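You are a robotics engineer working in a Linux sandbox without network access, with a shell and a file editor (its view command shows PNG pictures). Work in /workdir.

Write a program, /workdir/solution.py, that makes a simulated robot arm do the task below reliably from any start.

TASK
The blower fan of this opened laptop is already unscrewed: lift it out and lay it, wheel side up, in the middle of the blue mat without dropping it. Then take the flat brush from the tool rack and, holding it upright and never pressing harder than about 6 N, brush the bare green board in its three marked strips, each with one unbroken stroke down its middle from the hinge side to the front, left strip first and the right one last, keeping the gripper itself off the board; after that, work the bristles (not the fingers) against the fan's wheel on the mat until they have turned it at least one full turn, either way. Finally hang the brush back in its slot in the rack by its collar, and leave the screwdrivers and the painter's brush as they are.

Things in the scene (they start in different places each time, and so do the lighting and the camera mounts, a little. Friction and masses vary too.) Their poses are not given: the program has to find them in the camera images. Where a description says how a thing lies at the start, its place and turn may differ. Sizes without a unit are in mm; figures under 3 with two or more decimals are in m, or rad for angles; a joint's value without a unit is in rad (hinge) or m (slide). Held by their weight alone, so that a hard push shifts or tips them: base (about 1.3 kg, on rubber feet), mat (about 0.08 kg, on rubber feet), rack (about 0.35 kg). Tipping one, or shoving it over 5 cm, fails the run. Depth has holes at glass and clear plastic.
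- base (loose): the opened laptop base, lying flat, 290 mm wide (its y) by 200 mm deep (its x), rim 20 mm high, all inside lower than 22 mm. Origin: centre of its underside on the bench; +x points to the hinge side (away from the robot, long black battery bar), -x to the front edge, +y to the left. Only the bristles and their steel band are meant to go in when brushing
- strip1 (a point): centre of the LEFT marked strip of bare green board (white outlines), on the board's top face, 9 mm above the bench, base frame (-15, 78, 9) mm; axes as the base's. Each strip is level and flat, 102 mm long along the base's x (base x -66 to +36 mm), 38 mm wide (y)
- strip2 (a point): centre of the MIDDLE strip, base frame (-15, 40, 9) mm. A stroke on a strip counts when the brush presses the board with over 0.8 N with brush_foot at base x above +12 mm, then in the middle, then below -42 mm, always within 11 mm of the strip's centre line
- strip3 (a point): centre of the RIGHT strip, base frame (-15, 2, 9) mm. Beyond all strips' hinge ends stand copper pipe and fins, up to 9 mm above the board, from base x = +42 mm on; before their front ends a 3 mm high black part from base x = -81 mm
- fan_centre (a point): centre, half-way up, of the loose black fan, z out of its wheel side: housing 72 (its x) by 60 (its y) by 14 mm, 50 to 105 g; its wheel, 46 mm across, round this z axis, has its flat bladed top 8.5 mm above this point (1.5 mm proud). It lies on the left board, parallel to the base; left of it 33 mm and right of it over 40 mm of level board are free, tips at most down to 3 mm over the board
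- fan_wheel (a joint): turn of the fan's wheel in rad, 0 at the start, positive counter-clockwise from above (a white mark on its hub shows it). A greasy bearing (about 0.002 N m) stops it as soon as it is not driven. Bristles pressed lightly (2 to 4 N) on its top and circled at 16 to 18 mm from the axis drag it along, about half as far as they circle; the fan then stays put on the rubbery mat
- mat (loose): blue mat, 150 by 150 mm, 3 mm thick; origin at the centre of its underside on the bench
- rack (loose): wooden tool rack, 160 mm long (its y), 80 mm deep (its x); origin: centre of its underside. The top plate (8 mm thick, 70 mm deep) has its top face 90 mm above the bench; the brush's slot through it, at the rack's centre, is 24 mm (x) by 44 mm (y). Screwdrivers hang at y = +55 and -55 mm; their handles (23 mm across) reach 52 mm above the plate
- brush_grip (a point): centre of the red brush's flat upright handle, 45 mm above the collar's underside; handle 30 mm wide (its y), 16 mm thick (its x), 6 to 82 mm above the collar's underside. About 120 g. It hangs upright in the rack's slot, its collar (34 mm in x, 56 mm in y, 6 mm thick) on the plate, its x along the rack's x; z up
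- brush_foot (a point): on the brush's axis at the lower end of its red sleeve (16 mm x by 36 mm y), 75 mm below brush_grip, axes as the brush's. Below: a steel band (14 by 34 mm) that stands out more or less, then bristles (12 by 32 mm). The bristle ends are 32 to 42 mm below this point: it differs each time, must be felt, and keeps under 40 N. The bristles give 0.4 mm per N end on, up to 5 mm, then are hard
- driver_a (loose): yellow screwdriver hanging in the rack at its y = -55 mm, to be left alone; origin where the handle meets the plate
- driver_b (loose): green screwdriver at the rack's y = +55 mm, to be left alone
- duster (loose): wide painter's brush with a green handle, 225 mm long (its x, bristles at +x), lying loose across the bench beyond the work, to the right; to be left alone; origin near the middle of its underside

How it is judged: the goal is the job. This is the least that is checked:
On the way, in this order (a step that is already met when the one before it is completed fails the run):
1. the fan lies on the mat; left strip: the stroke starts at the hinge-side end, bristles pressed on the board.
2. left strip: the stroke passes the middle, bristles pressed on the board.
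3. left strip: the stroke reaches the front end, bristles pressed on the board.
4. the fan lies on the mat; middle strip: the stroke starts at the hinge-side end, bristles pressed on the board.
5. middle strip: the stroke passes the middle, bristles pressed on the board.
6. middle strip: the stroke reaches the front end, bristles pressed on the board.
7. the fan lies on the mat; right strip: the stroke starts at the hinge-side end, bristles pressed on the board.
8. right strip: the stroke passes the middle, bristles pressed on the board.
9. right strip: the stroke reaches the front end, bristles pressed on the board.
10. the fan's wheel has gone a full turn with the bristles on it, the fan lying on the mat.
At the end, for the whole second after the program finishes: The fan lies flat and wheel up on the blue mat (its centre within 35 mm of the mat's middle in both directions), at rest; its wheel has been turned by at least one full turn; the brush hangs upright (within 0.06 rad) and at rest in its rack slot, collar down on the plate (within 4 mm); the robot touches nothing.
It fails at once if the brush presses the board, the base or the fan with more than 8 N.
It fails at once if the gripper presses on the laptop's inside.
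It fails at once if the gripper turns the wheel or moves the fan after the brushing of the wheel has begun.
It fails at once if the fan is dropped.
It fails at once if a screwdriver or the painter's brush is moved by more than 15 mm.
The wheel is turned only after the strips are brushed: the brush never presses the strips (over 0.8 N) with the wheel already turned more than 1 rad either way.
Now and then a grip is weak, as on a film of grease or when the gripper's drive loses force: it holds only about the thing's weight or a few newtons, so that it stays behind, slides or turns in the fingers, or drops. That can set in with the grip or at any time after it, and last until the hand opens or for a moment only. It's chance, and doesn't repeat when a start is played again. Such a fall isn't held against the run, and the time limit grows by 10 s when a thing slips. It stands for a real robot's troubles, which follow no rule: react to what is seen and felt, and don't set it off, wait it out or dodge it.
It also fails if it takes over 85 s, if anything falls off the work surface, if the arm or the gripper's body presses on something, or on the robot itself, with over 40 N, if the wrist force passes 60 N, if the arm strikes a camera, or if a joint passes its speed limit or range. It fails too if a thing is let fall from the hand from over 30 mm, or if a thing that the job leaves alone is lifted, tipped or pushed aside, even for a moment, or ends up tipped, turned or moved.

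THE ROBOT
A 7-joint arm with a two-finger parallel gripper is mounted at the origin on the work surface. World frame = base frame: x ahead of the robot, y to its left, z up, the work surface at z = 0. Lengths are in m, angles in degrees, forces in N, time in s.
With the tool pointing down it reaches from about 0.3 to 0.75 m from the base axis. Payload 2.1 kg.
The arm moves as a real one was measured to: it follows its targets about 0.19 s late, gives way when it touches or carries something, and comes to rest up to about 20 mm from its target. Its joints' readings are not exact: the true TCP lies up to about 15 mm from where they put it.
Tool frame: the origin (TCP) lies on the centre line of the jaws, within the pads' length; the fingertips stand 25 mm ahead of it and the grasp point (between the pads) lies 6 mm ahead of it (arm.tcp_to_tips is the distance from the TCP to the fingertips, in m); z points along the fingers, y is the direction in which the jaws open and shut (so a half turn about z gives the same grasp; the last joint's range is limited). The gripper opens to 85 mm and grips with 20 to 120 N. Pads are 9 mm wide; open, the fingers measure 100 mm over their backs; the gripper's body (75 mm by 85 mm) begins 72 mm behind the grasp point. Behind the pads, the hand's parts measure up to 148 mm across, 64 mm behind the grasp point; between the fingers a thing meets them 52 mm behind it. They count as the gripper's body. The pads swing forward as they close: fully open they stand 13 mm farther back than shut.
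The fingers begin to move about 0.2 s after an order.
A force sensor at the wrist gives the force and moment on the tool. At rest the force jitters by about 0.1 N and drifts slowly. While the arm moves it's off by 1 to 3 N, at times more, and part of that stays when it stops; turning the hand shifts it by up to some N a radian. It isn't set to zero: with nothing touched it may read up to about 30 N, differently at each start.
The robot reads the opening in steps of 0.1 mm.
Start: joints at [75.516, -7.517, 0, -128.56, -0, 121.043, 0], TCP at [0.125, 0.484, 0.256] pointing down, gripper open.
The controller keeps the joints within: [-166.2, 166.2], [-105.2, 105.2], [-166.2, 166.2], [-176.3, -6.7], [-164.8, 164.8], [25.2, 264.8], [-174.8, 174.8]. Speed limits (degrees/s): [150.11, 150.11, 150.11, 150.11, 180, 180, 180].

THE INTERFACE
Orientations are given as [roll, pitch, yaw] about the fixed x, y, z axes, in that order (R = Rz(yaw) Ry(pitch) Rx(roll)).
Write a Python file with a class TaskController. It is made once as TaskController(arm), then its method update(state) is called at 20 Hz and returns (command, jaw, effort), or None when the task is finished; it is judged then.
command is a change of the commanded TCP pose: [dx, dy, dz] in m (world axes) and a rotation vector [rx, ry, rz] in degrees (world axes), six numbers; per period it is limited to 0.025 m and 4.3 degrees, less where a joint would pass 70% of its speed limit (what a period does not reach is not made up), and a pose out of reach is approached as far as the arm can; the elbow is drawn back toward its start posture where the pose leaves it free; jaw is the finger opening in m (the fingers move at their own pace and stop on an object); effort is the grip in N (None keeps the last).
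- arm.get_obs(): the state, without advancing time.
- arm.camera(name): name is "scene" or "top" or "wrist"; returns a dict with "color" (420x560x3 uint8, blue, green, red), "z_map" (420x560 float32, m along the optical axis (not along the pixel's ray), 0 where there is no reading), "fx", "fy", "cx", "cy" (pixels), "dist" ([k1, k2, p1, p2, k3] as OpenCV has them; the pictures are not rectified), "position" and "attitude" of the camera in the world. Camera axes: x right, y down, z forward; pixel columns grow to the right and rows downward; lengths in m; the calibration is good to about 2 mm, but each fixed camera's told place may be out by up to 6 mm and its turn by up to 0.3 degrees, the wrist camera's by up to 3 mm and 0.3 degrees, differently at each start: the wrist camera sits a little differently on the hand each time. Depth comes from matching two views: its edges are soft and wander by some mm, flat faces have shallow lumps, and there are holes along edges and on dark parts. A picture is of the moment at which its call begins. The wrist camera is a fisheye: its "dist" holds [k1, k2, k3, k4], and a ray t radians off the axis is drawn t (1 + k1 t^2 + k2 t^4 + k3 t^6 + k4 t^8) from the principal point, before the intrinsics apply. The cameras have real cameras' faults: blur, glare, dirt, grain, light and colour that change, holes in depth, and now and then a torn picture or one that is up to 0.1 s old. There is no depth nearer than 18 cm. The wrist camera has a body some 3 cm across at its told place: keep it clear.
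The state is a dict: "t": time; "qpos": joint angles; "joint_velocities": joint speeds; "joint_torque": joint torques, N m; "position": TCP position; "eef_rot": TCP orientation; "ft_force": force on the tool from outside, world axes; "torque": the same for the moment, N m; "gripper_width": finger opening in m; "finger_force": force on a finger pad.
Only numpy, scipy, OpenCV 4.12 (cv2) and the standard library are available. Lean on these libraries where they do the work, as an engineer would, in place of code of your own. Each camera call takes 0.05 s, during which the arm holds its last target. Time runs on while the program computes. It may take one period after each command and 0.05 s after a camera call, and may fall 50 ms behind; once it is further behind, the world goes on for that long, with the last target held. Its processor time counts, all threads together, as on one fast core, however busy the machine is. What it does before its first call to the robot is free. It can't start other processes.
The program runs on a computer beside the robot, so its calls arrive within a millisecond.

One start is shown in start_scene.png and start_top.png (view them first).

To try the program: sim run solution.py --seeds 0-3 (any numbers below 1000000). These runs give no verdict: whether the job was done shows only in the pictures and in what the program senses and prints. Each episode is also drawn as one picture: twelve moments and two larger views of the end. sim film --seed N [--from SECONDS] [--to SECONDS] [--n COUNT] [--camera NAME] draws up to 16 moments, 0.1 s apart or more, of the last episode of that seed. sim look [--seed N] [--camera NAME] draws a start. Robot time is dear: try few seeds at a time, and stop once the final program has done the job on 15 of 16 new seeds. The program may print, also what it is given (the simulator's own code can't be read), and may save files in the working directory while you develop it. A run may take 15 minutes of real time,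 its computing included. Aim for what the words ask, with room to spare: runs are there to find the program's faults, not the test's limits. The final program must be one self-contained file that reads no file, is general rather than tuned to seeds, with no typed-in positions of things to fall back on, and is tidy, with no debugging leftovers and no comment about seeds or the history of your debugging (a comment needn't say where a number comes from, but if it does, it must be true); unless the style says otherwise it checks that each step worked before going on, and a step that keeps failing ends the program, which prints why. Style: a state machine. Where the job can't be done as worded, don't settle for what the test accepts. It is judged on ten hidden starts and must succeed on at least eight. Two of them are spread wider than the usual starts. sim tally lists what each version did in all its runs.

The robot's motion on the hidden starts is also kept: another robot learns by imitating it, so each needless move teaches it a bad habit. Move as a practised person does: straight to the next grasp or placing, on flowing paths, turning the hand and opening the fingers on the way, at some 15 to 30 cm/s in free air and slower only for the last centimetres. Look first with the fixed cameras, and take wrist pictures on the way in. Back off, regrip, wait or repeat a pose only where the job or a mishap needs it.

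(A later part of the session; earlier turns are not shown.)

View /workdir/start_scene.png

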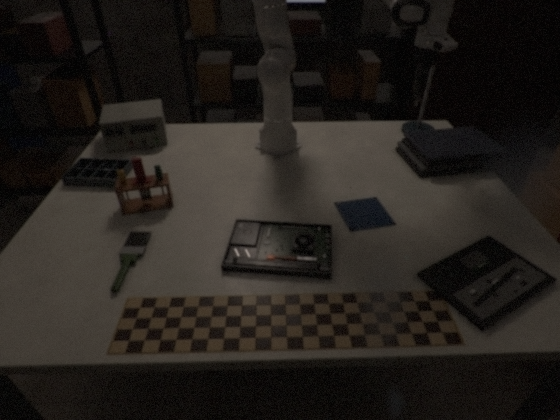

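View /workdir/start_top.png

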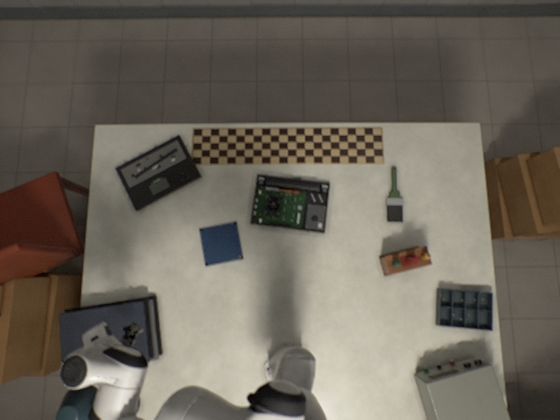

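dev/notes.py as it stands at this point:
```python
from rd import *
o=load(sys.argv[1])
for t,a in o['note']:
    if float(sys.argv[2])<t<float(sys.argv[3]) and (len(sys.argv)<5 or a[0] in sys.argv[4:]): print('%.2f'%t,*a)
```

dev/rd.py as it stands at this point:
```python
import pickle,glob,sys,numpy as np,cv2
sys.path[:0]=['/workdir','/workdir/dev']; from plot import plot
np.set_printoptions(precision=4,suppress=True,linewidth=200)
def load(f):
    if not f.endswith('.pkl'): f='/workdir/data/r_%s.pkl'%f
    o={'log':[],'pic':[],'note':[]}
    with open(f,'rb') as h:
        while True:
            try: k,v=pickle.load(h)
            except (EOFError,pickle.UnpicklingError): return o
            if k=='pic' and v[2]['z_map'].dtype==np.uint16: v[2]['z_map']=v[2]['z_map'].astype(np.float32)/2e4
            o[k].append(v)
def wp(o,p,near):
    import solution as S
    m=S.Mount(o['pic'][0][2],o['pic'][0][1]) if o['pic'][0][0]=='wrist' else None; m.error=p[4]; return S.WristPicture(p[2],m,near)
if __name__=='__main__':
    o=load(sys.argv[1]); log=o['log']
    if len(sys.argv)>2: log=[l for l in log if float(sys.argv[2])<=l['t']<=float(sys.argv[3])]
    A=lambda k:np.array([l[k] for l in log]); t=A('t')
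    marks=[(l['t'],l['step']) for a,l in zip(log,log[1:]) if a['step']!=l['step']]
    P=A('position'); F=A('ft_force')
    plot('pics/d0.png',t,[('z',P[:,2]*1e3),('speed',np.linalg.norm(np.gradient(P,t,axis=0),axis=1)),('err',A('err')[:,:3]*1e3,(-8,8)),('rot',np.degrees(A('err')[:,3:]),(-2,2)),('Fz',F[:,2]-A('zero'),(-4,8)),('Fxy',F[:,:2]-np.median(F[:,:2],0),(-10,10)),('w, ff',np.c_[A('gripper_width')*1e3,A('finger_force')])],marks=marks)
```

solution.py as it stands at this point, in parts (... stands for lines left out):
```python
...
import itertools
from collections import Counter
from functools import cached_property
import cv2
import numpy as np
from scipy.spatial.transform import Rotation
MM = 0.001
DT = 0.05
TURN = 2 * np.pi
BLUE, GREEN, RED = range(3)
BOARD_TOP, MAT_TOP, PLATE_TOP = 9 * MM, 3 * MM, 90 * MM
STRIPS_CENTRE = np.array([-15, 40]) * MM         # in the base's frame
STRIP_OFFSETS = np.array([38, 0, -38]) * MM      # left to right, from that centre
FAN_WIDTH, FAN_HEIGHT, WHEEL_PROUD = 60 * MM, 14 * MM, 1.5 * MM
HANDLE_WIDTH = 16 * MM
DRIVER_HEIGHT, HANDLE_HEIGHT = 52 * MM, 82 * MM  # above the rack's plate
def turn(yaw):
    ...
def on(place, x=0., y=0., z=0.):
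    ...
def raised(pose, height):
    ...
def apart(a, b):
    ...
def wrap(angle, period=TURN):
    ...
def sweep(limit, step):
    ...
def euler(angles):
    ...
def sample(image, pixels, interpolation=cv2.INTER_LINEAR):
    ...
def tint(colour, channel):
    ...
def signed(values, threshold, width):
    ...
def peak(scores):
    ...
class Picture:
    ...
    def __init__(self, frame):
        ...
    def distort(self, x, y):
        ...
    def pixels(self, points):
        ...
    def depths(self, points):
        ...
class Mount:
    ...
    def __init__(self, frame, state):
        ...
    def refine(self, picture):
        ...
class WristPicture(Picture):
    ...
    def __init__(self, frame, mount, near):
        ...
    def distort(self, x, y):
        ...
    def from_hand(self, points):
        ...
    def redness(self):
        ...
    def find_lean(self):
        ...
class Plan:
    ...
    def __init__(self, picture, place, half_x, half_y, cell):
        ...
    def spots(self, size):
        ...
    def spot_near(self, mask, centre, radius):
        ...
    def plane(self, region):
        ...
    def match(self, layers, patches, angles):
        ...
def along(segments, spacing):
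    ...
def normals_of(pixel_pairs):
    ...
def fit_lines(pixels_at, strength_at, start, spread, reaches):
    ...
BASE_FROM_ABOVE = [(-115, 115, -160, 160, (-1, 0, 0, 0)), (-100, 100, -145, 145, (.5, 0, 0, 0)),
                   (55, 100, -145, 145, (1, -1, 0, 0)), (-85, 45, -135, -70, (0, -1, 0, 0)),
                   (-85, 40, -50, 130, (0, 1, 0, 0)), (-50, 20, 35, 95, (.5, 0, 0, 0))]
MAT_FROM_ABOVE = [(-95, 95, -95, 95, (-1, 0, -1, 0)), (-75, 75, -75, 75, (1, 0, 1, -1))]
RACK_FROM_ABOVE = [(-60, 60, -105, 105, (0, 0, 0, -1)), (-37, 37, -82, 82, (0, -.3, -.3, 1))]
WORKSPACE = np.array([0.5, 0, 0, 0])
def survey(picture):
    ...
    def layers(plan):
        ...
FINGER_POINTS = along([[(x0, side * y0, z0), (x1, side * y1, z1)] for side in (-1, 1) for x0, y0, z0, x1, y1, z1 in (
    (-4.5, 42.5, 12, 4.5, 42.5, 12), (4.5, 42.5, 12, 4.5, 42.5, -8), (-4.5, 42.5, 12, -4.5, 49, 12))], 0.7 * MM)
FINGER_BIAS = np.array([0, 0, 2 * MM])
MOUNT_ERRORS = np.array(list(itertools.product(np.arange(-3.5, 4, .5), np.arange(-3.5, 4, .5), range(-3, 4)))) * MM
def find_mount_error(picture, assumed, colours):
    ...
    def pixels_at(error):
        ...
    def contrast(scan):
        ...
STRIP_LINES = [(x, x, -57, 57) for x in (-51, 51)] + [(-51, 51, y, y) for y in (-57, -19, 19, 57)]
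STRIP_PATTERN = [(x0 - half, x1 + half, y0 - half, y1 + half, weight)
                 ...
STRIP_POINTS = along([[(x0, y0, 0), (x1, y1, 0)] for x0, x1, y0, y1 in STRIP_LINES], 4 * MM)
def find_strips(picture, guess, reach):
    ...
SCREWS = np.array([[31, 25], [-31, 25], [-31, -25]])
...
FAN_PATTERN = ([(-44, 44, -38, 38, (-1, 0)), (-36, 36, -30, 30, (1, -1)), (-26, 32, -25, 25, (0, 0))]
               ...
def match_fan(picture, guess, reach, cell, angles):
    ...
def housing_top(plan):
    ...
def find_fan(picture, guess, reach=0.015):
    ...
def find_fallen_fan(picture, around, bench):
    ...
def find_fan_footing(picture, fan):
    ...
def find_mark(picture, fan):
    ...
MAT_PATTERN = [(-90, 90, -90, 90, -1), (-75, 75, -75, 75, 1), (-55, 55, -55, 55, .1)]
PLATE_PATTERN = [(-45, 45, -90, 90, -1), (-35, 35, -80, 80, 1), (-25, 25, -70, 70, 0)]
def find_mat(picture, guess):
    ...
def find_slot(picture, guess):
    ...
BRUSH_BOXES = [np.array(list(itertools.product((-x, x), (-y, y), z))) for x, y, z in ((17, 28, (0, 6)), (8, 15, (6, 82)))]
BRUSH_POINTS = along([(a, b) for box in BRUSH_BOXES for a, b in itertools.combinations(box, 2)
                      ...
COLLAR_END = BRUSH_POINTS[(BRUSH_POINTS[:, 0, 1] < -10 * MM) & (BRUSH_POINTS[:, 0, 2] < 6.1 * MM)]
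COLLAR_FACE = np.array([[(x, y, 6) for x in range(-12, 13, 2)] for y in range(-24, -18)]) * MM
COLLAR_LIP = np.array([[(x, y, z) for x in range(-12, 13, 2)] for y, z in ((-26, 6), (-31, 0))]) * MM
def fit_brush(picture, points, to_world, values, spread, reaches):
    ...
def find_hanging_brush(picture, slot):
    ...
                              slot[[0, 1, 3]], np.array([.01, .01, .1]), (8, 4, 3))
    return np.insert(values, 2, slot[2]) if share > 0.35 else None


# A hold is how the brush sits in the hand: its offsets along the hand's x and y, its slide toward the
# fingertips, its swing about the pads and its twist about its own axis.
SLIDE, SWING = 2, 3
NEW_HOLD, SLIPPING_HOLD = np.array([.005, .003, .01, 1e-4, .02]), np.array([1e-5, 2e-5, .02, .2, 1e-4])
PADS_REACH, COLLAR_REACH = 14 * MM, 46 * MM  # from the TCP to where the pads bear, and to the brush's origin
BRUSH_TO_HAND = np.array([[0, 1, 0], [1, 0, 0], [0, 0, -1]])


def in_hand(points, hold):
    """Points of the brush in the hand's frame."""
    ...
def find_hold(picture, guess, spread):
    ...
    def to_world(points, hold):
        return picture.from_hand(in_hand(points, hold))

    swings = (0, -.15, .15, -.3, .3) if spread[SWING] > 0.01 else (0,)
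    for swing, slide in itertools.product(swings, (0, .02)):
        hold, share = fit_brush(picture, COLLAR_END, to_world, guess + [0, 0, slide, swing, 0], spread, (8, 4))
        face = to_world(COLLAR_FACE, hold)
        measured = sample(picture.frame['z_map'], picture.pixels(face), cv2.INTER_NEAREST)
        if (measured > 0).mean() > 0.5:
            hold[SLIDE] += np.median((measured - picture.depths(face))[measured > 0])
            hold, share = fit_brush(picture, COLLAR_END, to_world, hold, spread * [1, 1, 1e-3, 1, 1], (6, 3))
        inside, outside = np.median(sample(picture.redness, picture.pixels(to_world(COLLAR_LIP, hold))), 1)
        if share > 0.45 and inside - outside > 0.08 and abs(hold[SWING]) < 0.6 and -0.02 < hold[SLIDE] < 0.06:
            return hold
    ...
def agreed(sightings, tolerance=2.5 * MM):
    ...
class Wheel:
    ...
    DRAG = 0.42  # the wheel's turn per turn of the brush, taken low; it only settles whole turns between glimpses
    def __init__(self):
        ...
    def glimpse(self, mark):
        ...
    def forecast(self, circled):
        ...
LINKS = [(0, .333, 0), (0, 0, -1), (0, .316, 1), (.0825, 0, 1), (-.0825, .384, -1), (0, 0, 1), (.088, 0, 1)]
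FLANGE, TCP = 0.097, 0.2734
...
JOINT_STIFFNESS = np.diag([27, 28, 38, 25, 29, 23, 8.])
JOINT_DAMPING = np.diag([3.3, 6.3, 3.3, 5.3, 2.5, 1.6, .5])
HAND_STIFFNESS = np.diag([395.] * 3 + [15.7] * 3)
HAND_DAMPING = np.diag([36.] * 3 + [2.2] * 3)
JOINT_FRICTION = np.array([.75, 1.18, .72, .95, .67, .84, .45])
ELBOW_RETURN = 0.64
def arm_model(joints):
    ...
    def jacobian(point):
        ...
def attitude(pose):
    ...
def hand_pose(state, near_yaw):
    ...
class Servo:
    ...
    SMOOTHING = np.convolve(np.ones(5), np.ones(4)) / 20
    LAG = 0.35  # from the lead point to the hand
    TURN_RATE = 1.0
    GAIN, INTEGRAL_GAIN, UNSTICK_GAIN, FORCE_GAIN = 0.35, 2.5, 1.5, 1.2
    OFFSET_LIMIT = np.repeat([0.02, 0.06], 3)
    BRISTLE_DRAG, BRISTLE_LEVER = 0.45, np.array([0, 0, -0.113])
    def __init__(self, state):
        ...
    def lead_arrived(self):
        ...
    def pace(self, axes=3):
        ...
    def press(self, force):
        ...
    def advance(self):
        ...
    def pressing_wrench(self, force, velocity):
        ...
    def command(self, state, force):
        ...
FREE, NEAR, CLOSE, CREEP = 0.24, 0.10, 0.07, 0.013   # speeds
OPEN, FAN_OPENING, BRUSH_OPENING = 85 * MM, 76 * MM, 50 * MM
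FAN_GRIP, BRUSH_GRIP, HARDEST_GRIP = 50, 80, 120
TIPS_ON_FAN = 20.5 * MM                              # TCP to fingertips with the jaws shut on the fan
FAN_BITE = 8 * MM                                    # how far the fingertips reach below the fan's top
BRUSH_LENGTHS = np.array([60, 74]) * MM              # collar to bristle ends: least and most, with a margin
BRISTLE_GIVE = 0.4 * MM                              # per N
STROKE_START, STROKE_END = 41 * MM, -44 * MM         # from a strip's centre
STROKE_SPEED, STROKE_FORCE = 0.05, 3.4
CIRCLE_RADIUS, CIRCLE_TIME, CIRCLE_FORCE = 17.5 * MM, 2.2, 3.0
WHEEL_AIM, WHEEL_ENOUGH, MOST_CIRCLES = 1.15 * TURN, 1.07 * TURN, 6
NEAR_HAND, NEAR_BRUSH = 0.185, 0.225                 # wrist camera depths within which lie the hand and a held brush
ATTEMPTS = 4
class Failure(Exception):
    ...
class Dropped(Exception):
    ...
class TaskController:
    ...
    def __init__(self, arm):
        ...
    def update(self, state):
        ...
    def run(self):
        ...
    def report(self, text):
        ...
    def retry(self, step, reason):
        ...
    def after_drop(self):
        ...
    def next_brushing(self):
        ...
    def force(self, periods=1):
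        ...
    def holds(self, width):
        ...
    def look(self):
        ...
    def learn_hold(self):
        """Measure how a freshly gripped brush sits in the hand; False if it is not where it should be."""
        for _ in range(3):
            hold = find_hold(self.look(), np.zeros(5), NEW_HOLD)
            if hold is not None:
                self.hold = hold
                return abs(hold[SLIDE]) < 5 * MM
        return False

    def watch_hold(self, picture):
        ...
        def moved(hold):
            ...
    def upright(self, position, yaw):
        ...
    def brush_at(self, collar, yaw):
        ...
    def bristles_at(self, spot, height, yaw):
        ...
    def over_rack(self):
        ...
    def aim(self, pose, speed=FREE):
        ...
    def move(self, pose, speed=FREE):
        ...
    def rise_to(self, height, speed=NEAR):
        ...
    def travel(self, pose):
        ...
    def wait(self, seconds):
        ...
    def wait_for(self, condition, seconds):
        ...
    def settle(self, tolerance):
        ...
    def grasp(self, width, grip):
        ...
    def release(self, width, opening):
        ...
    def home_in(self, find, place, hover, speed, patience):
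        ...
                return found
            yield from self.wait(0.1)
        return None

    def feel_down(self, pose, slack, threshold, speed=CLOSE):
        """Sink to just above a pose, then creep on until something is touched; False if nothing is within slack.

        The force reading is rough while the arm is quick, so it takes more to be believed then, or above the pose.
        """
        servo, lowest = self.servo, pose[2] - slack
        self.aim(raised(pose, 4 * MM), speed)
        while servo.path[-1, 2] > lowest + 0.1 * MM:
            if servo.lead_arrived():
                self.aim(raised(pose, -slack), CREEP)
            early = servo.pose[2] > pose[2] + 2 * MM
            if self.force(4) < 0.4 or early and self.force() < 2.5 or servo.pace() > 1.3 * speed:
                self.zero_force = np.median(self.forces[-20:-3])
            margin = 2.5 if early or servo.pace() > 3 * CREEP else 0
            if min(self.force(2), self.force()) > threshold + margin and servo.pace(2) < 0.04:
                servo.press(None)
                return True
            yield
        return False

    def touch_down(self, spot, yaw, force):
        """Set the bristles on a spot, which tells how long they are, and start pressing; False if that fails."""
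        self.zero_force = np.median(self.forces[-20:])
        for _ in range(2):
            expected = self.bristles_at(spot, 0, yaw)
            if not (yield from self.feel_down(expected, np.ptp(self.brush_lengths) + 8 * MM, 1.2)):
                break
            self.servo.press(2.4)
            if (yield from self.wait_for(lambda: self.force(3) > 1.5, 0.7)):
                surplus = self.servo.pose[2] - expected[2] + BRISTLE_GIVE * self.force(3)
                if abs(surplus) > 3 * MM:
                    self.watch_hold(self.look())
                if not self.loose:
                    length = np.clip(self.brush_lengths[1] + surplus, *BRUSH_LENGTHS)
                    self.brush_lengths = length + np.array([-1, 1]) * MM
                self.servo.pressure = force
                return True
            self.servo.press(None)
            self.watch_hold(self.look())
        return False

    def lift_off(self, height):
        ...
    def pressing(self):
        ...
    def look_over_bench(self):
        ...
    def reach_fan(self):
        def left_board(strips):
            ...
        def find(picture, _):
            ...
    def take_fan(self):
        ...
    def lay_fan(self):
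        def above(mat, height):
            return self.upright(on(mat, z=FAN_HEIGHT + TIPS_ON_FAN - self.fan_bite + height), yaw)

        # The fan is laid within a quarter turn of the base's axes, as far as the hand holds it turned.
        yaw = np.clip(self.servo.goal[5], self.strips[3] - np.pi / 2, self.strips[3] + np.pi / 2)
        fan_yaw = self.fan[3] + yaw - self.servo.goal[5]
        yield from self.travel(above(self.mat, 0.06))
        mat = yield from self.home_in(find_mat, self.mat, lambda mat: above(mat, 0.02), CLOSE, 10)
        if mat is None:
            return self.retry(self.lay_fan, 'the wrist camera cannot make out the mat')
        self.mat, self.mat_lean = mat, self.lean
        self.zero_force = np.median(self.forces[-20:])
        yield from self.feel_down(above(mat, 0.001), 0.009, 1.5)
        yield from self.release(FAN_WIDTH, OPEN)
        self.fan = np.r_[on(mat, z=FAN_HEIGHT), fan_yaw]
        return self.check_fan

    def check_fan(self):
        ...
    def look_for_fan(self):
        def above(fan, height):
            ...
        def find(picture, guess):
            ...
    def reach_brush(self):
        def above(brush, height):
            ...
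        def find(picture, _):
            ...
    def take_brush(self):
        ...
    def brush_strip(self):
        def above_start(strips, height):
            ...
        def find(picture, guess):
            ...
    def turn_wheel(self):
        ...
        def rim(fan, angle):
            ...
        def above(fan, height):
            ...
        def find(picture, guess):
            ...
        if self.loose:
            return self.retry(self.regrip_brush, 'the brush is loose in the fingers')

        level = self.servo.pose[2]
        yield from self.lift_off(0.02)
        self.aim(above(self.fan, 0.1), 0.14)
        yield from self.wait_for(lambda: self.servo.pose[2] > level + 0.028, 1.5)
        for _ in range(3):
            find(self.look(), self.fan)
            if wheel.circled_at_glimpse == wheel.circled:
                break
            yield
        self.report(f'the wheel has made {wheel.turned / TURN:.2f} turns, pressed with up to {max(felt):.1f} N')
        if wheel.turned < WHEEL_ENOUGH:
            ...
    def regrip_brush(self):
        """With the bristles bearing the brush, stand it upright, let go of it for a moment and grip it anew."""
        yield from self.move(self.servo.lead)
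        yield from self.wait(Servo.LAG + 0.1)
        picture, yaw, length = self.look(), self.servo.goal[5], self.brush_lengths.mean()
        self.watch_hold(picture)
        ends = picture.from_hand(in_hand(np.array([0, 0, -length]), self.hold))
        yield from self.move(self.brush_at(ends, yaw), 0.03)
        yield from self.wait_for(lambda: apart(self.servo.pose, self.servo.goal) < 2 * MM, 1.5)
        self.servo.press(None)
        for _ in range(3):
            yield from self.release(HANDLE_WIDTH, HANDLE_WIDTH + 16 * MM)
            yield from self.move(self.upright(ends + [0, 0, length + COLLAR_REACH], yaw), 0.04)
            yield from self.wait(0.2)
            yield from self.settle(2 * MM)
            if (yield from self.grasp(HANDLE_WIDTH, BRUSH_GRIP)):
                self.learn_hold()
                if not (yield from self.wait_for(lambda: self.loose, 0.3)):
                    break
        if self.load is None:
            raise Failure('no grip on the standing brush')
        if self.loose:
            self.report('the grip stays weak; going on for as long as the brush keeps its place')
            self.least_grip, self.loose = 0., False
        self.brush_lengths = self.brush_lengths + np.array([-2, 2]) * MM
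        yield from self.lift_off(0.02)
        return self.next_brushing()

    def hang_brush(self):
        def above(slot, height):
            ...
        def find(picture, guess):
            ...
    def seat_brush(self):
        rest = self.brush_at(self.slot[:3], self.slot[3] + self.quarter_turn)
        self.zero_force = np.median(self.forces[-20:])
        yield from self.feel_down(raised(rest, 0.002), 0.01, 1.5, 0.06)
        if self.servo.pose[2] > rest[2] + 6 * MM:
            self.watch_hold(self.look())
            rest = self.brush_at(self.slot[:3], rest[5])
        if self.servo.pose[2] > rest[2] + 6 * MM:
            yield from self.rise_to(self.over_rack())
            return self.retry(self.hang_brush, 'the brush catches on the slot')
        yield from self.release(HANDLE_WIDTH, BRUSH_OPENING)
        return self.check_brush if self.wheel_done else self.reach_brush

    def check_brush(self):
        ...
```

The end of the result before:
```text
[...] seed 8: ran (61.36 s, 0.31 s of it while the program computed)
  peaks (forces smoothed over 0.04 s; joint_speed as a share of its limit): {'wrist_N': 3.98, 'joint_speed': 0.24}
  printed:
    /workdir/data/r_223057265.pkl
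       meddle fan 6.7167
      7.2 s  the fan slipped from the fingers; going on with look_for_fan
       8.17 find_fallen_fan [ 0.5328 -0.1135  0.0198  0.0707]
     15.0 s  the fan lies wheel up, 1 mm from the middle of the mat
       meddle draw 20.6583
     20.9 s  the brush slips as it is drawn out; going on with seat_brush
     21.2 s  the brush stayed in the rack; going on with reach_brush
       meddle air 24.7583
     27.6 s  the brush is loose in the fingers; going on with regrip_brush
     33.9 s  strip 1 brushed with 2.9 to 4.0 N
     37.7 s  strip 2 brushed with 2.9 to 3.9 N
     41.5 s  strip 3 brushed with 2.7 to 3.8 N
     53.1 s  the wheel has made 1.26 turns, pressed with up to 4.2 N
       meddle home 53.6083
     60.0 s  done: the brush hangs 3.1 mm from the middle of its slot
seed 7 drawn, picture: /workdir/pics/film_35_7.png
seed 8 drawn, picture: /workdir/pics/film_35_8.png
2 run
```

```bash
cd /workdir; python3 dev/notes.py 223057259 19 44 find_hold; python3 dev/rd.py 223057259 18 72; sim film --seed 7 --from 38 --to 68 --n 16 --camera wrist; ls -t pics | head -2
```

View /workdir/pics/d0.png

```text
19.52 find_hold [ 0.0004 -0.0001 -0.0007  0.      0.0061]
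22.07 find_hold [ 0.0001 -0.0001 -0.0002  0.      0.0078]
26.98 find_hold [ 0.0002 -0.     -0.0002  0.      0.0054]
27.52 find_hold [ 0.0002  0.     -0.0008  0.0031  0.0054]
29.77 find_hold [ 0.0002 -0.      0.007   0.0053  0.0054]
29.77 find_hold [ 0.0002 -0.      0.0067  0.0043  0.0054]
30.02 find_hold [0.0002 0.     0.0069 0.0056 0.0054]
30.23 find_hold [0.0002 0.     0.007  0.0059 0.0054]
31.68 find_hold [0.0002 0.     0.0071 0.0065 0.0054]
32.17 find_hold [0.0002 0.     0.007  0.0041 0.0054]
33.58 find_hold [-0.0007  0.      0.0007  0.      0.015 ]
34.23 find_hold [-0.0007 -0.      0.0007  0.0003  0.015 ]
35.88 find_hold [-0.0007  0.      0.0005  0.0004  0.015 ]
37.77 find_hold [-0.0007 -0.      0.0005 -0.0015  0.015 ]
38.52 find_hold [-0.0007  0.      0.0006 -0.0021  0.015 ]
39.23 find_hold [-0.0007 -0.      0.0065  0.0206  0.015 ]
39.23 find_hold [-0.0007 -0.      0.0062  0.0191  0.015 ]
39.77 find_hold [-0.0007 -0.      0.0064  0.0207  0.015 ]
41.33 find_hold [-0.0001 -0.0045  0.0005 -0.     -0.0063]
41.92 find_hold [-0.0001 -0.0045  0.0029  0.0134 -0.0063]
43.17 find_hold None
picture: /workdir/pics/part_2_7.png
part_2_7.png
d0.png
```

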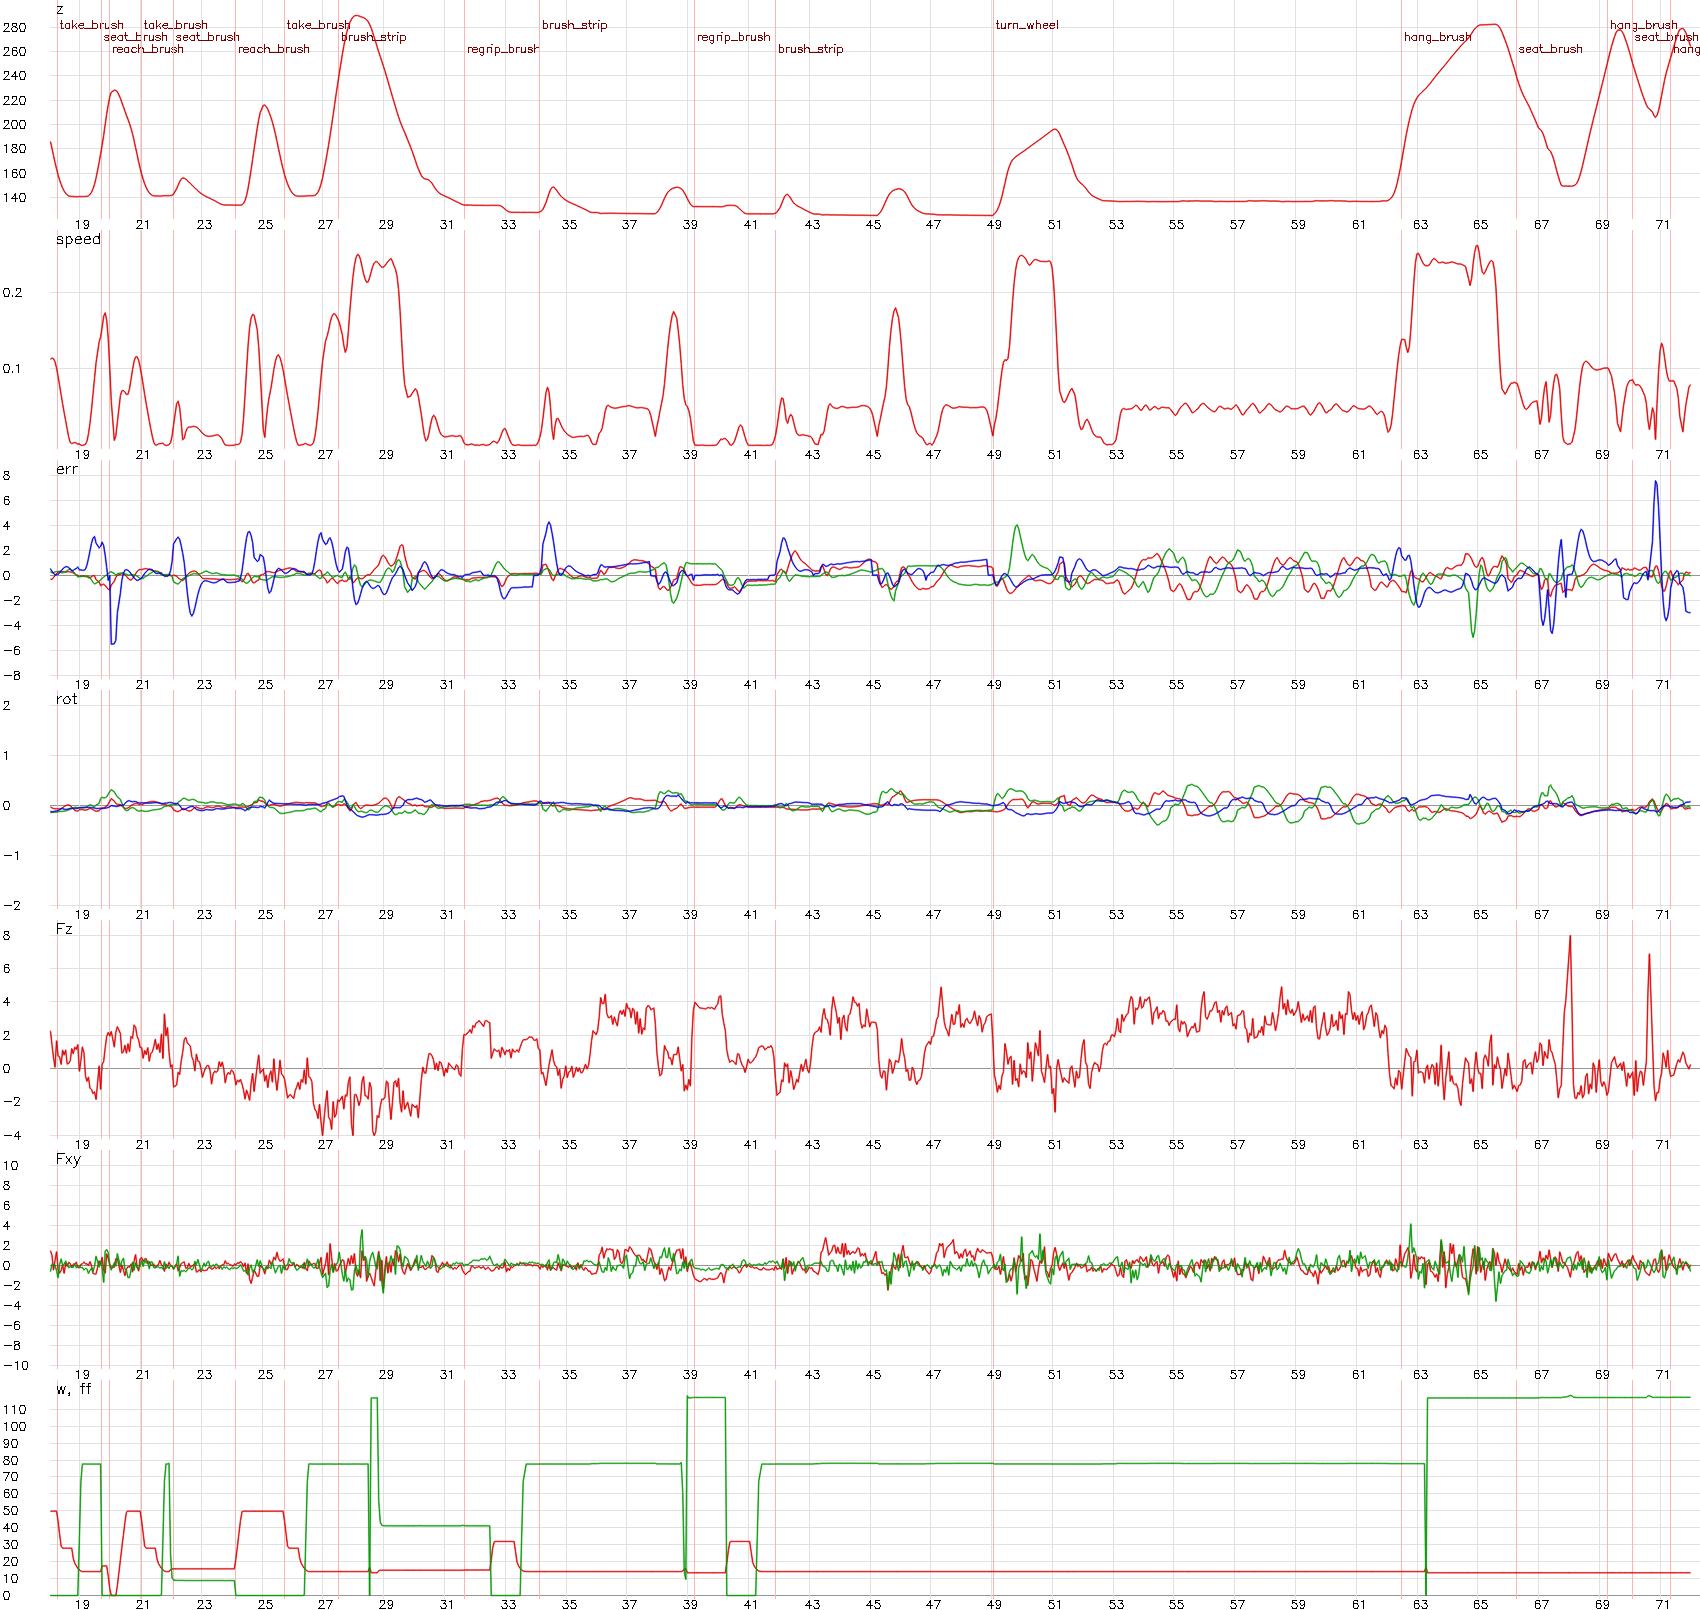

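```bash
cd /workdir; python3 - <<'E'
s=open('solution.py').read()
def rep(a,b,n=1):
    global s
    assert s.count(a)==1,a
    s=s.replace(a,b)
rep("np.array([.005, .003, .01, 1e-4, .02]), np.array([1e-5, 2e-5, .02, .2, 1e-4])","np.array([.005, .001, .01, 1e-4, .01]), np.array([1e-5, 3e-4, .02, .2, 1e-4])")
rep("""        if share > 0.45 and inside - outside > 0.08 and abs(hold[SWING]) < 0.6 and -0.02 < hold[SLIDE] < 0.06:
""","""        possible = abs(hold[1]) < 2.5 * MM and -0.02 < hold[SLIDE] < 0.06 and abs(hold[SWING]) < 0.6
        if possible and share > 0.45 and inside - outside > 0.08:
""")
rep("""            if (yield from self.grasp(HANDLE_WIDTH, BRUSH_GRIP)):
                self.learn_hold()
                if not (yield from self.wait_for(lambda: self.loose, 0.3)):
                    break
        if self.load is None:
            raise Failure('no grip on the standing brush')
""","""            gripped = yield from self.grasp(HANDLE_WIDTH, BRUSH_GRIP)
            if gripped and not (yield from self.wait_for(lambda: self.loose, 0.3)):
                break
        if self.load is None:
            raise Failure('no grip on the standing brush')
        self.learn_hold()
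""")
rep('''that it is not where it should be''' if False else '''        for _ in range(3):
            hold = find_hold(self.look(), np.zeros(5), NEW_HOLD)''','''        self.hold = np.zeros(5)
        for _ in range(3):
            hold = find_hold(self.look(), self.hold, NEW_HOLD)''')
a=s.index("        The force reading is rough while"); b=s.index("            if min(self.force(2)")
s=s[:a]+'''        The force reading is rough while the arm is quick, so it takes more to be believed then. A loose thing
        may hang lower than thought, so with it the arm creeps all the way.
        """
        servo, lowest = self.servo, pose[2] - slack
        self.zero_force = np.median(self.forces[-20:])
        self.aim(raised(pose, 4 * MM), speed)
        while servo.path[-1, 2] > lowest + 0.1 * MM:
            if servo.lead_arrived():
                self.aim(raised(pose, -slack), CREEP)
            elif self.loose:
                servo.speed = min(servo.speed, 2 * CREEP)
            quick = servo.pace() > 3 * CREEP
            if self.force(4) < (1.5 if quick else 0.4):
                self.zero_force = np.median(self.forces[-20:-3])
            margin = 2.5 if quick else 0.6 if servo.pose[2] > pose[2] + 2 * MM else 0
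'''+s[b:]
rep("        self.zero_force = np.median(self.forces[-20:])\n        for _ in range(2):","        for _ in range(2):")
rep("        self.zero_force = np.median(self.forces[-20:])\n        yield from self.feel_down(above(mat","        yield from self.feel_down(above(mat")
rep("        self.zero_force = np.median(self.forces[-20:])\n        yield from self.feel_down(raised(rest","        yield from self.feel_down(raised(rest")
open('solution.py','w').write(s)
E
cat > dev/surv.py <<'E'
exec(open('/workdir/solution.py').read())
import pickle,time
_C=TaskController; _s=survey
def survey(p):
    r=_s(p); print(*[(v[0][[0,1,3]].round(2).tolist(),round(float(v[1]),2)) for v in r.values()])
    im=p.frame['color'].astype(np.uint8).copy()
    for (pl,_),h in zip(r.values(),((.1,.145),(.075,.075),(.035,.08))):
        cv2.polylines(im,[np.int32(p.pixels(np.array([on(pl,a*h[0],b*h[1]) for a,b in((1,1),(1,-1),(-1,-1),(-1,1))])))],True,(0,255,255))
    cv2.imwrite('/workdir/data/s_%d.png'%(time.time()*1000%1e9),im[110:330,100:480]); return r
class TaskController(_C):
    def reach_fan(s):
        print('mount',(s.mount.error*1e3).round(1)); return None; yield
E
sim run dev/surv.py --seeds 100-123 | grep -E '^ +(\(|[0-9]|Trace)' ; python3 - <<'E'
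import glob,cv2,numpy as np
I=[cv2.imread(f) for f in sorted(glob.glob('/workdir/data/s_*.png'))][:24]
cv2.imwrite('/workdir/pics/a.png',np.vstack([np.hstack(I[i:i+4]) for i in range(0,24,4)]))
E
```

View /workdir/pics/a.png

```text
    ([0.44, 0.08, -0.19], 0.77) ([0.39, -0.22, -0.13], 0.93) ([0.58, 0.33, 0.04], 0.93)
    ([0.54, -0.02, 0.04], 0.84) ([0.5, -0.32, 0.1], 0.95) ([0.46, 0.35, 0.04], 0.92)
    ([0.46, -0.07, -0.09], 0.83) ([0.58, 0.24, -0.08], 0.97) ([0.43, -0.37, 0.31], 0.93)
    ([0.56, -0.08, 0.14], 0.61) ([0.54, 0.27, 0.14], 0.89) ([0.39, -0.37, -0.23], 0.94)
    ([0.58, 0.11, 0.02], 0.8) ([0.53, -0.27, -0.02], 0.94) ([0.41, 0.28, -0.01], 0.91)
    ([0.58, 0.08, 0.0], 0.8) ([0.39, 0.41, 0.13], 0.95) ([0.44, -0.26, 0.02], 0.91)
    ([0.69, 0.05, -0.03], 0.76) ([0.47, -0.24, -0.26], 0.93) ([0.47, 0.34, -0.27], 0.93)
    ([0.51, 0.01, 0.12], 0.72) ([0.37, -0.3, -0.16], 0.97) ([0.44, 0.31, 0.28], 0.92)
    ([0.49, -0.03, -0.06], 0.76) ([0.58, 0.29, 0.03], 0.96) ([0.41, -0.31, -0.19], 0.93)
    ([0.48, 0.02, -0.06], 0.84) ([0.57, -0.41, 0.01], 0.97) ([0.59, 0.28, 0.17], 0.93)
    ([0.51, -0.02, -0.0], 0.63) ([0.35, -0.36, -0.14], 0.71) ([0.45, 0.4, 0.08], 0.92)
    ([0.51, 0.04, 0.05], 0.79) ([0.37, -0.4, 0.12], 0.95) ([0.36, 0.31, 0.26], 0.93)
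    ([0.56, -0.03, -0.17], 0.7) ([0.43, 0.44, 0.2], 0.96) ([0.6, -0.38, 0.01], 0.93)
    ([0.63, 0.05, 0.01], 0.69) ([0.4, 0.24, 0.06], 0.94) ([0.53, -0.32, 0.15], 0.92)
    ([0.54, -0.15, 0.09], 0.72) ([0.63, 0.18, -0.29], 0.96) ([0.55, -0.45, 0.29], 0.91)
    ([0.52, 0.05, 0.13], 0.55) ([0.51, -0.25, -0.19], 0.97) ([0.48, 0.39, 0.09], 0.93)
    ([0.61, 0.09, 0.17], 0.68) ([0.44, 0.36, -0.19], 0.92) ([0.51, -0.35, -0.12], 0.94)
    ([0.67, 0.06, -0.11], 0.72) ([0.38, -0.24, -0.11], 0.97) ([0.53, 0.37, 0.19], 0.93)
    ([0.65, 0.03, -0.11], 0.78) ([0.41, 0.4, 0.18], 0.82) ([0.49, -0.42, 0.04], 0.94)
    ([0.66, 0.13, -0.13], 0.81) ([0.47, -0.28, 0.23], 0.97) ([0.38, 0.35, -0.07], 0.92)
    ([0.45, -0.13, 0.05], 0.53) ([0.41, -0.39, -0.01], 0.96) ([0.45, 0.24, -0.09], 0.93)
    ([0.46, 0.07, -0.13], 0.76) ([0.43, 0.44, 0.02], 0.97) ([0.47, -0.44, -0.03], 0.92)
    ([0.51, -0.07, -0.12], 0.8) ([0.48, 0.22, 0.07], 0.96) ([0.6, -0.37, 0.01], 0.93)
    ([0.61, -0.09, -0.13], 0.51) ([0.41, 0.36, -0.14], 0.97) ([0.61, -0.37, 0.06], 0.94)
```

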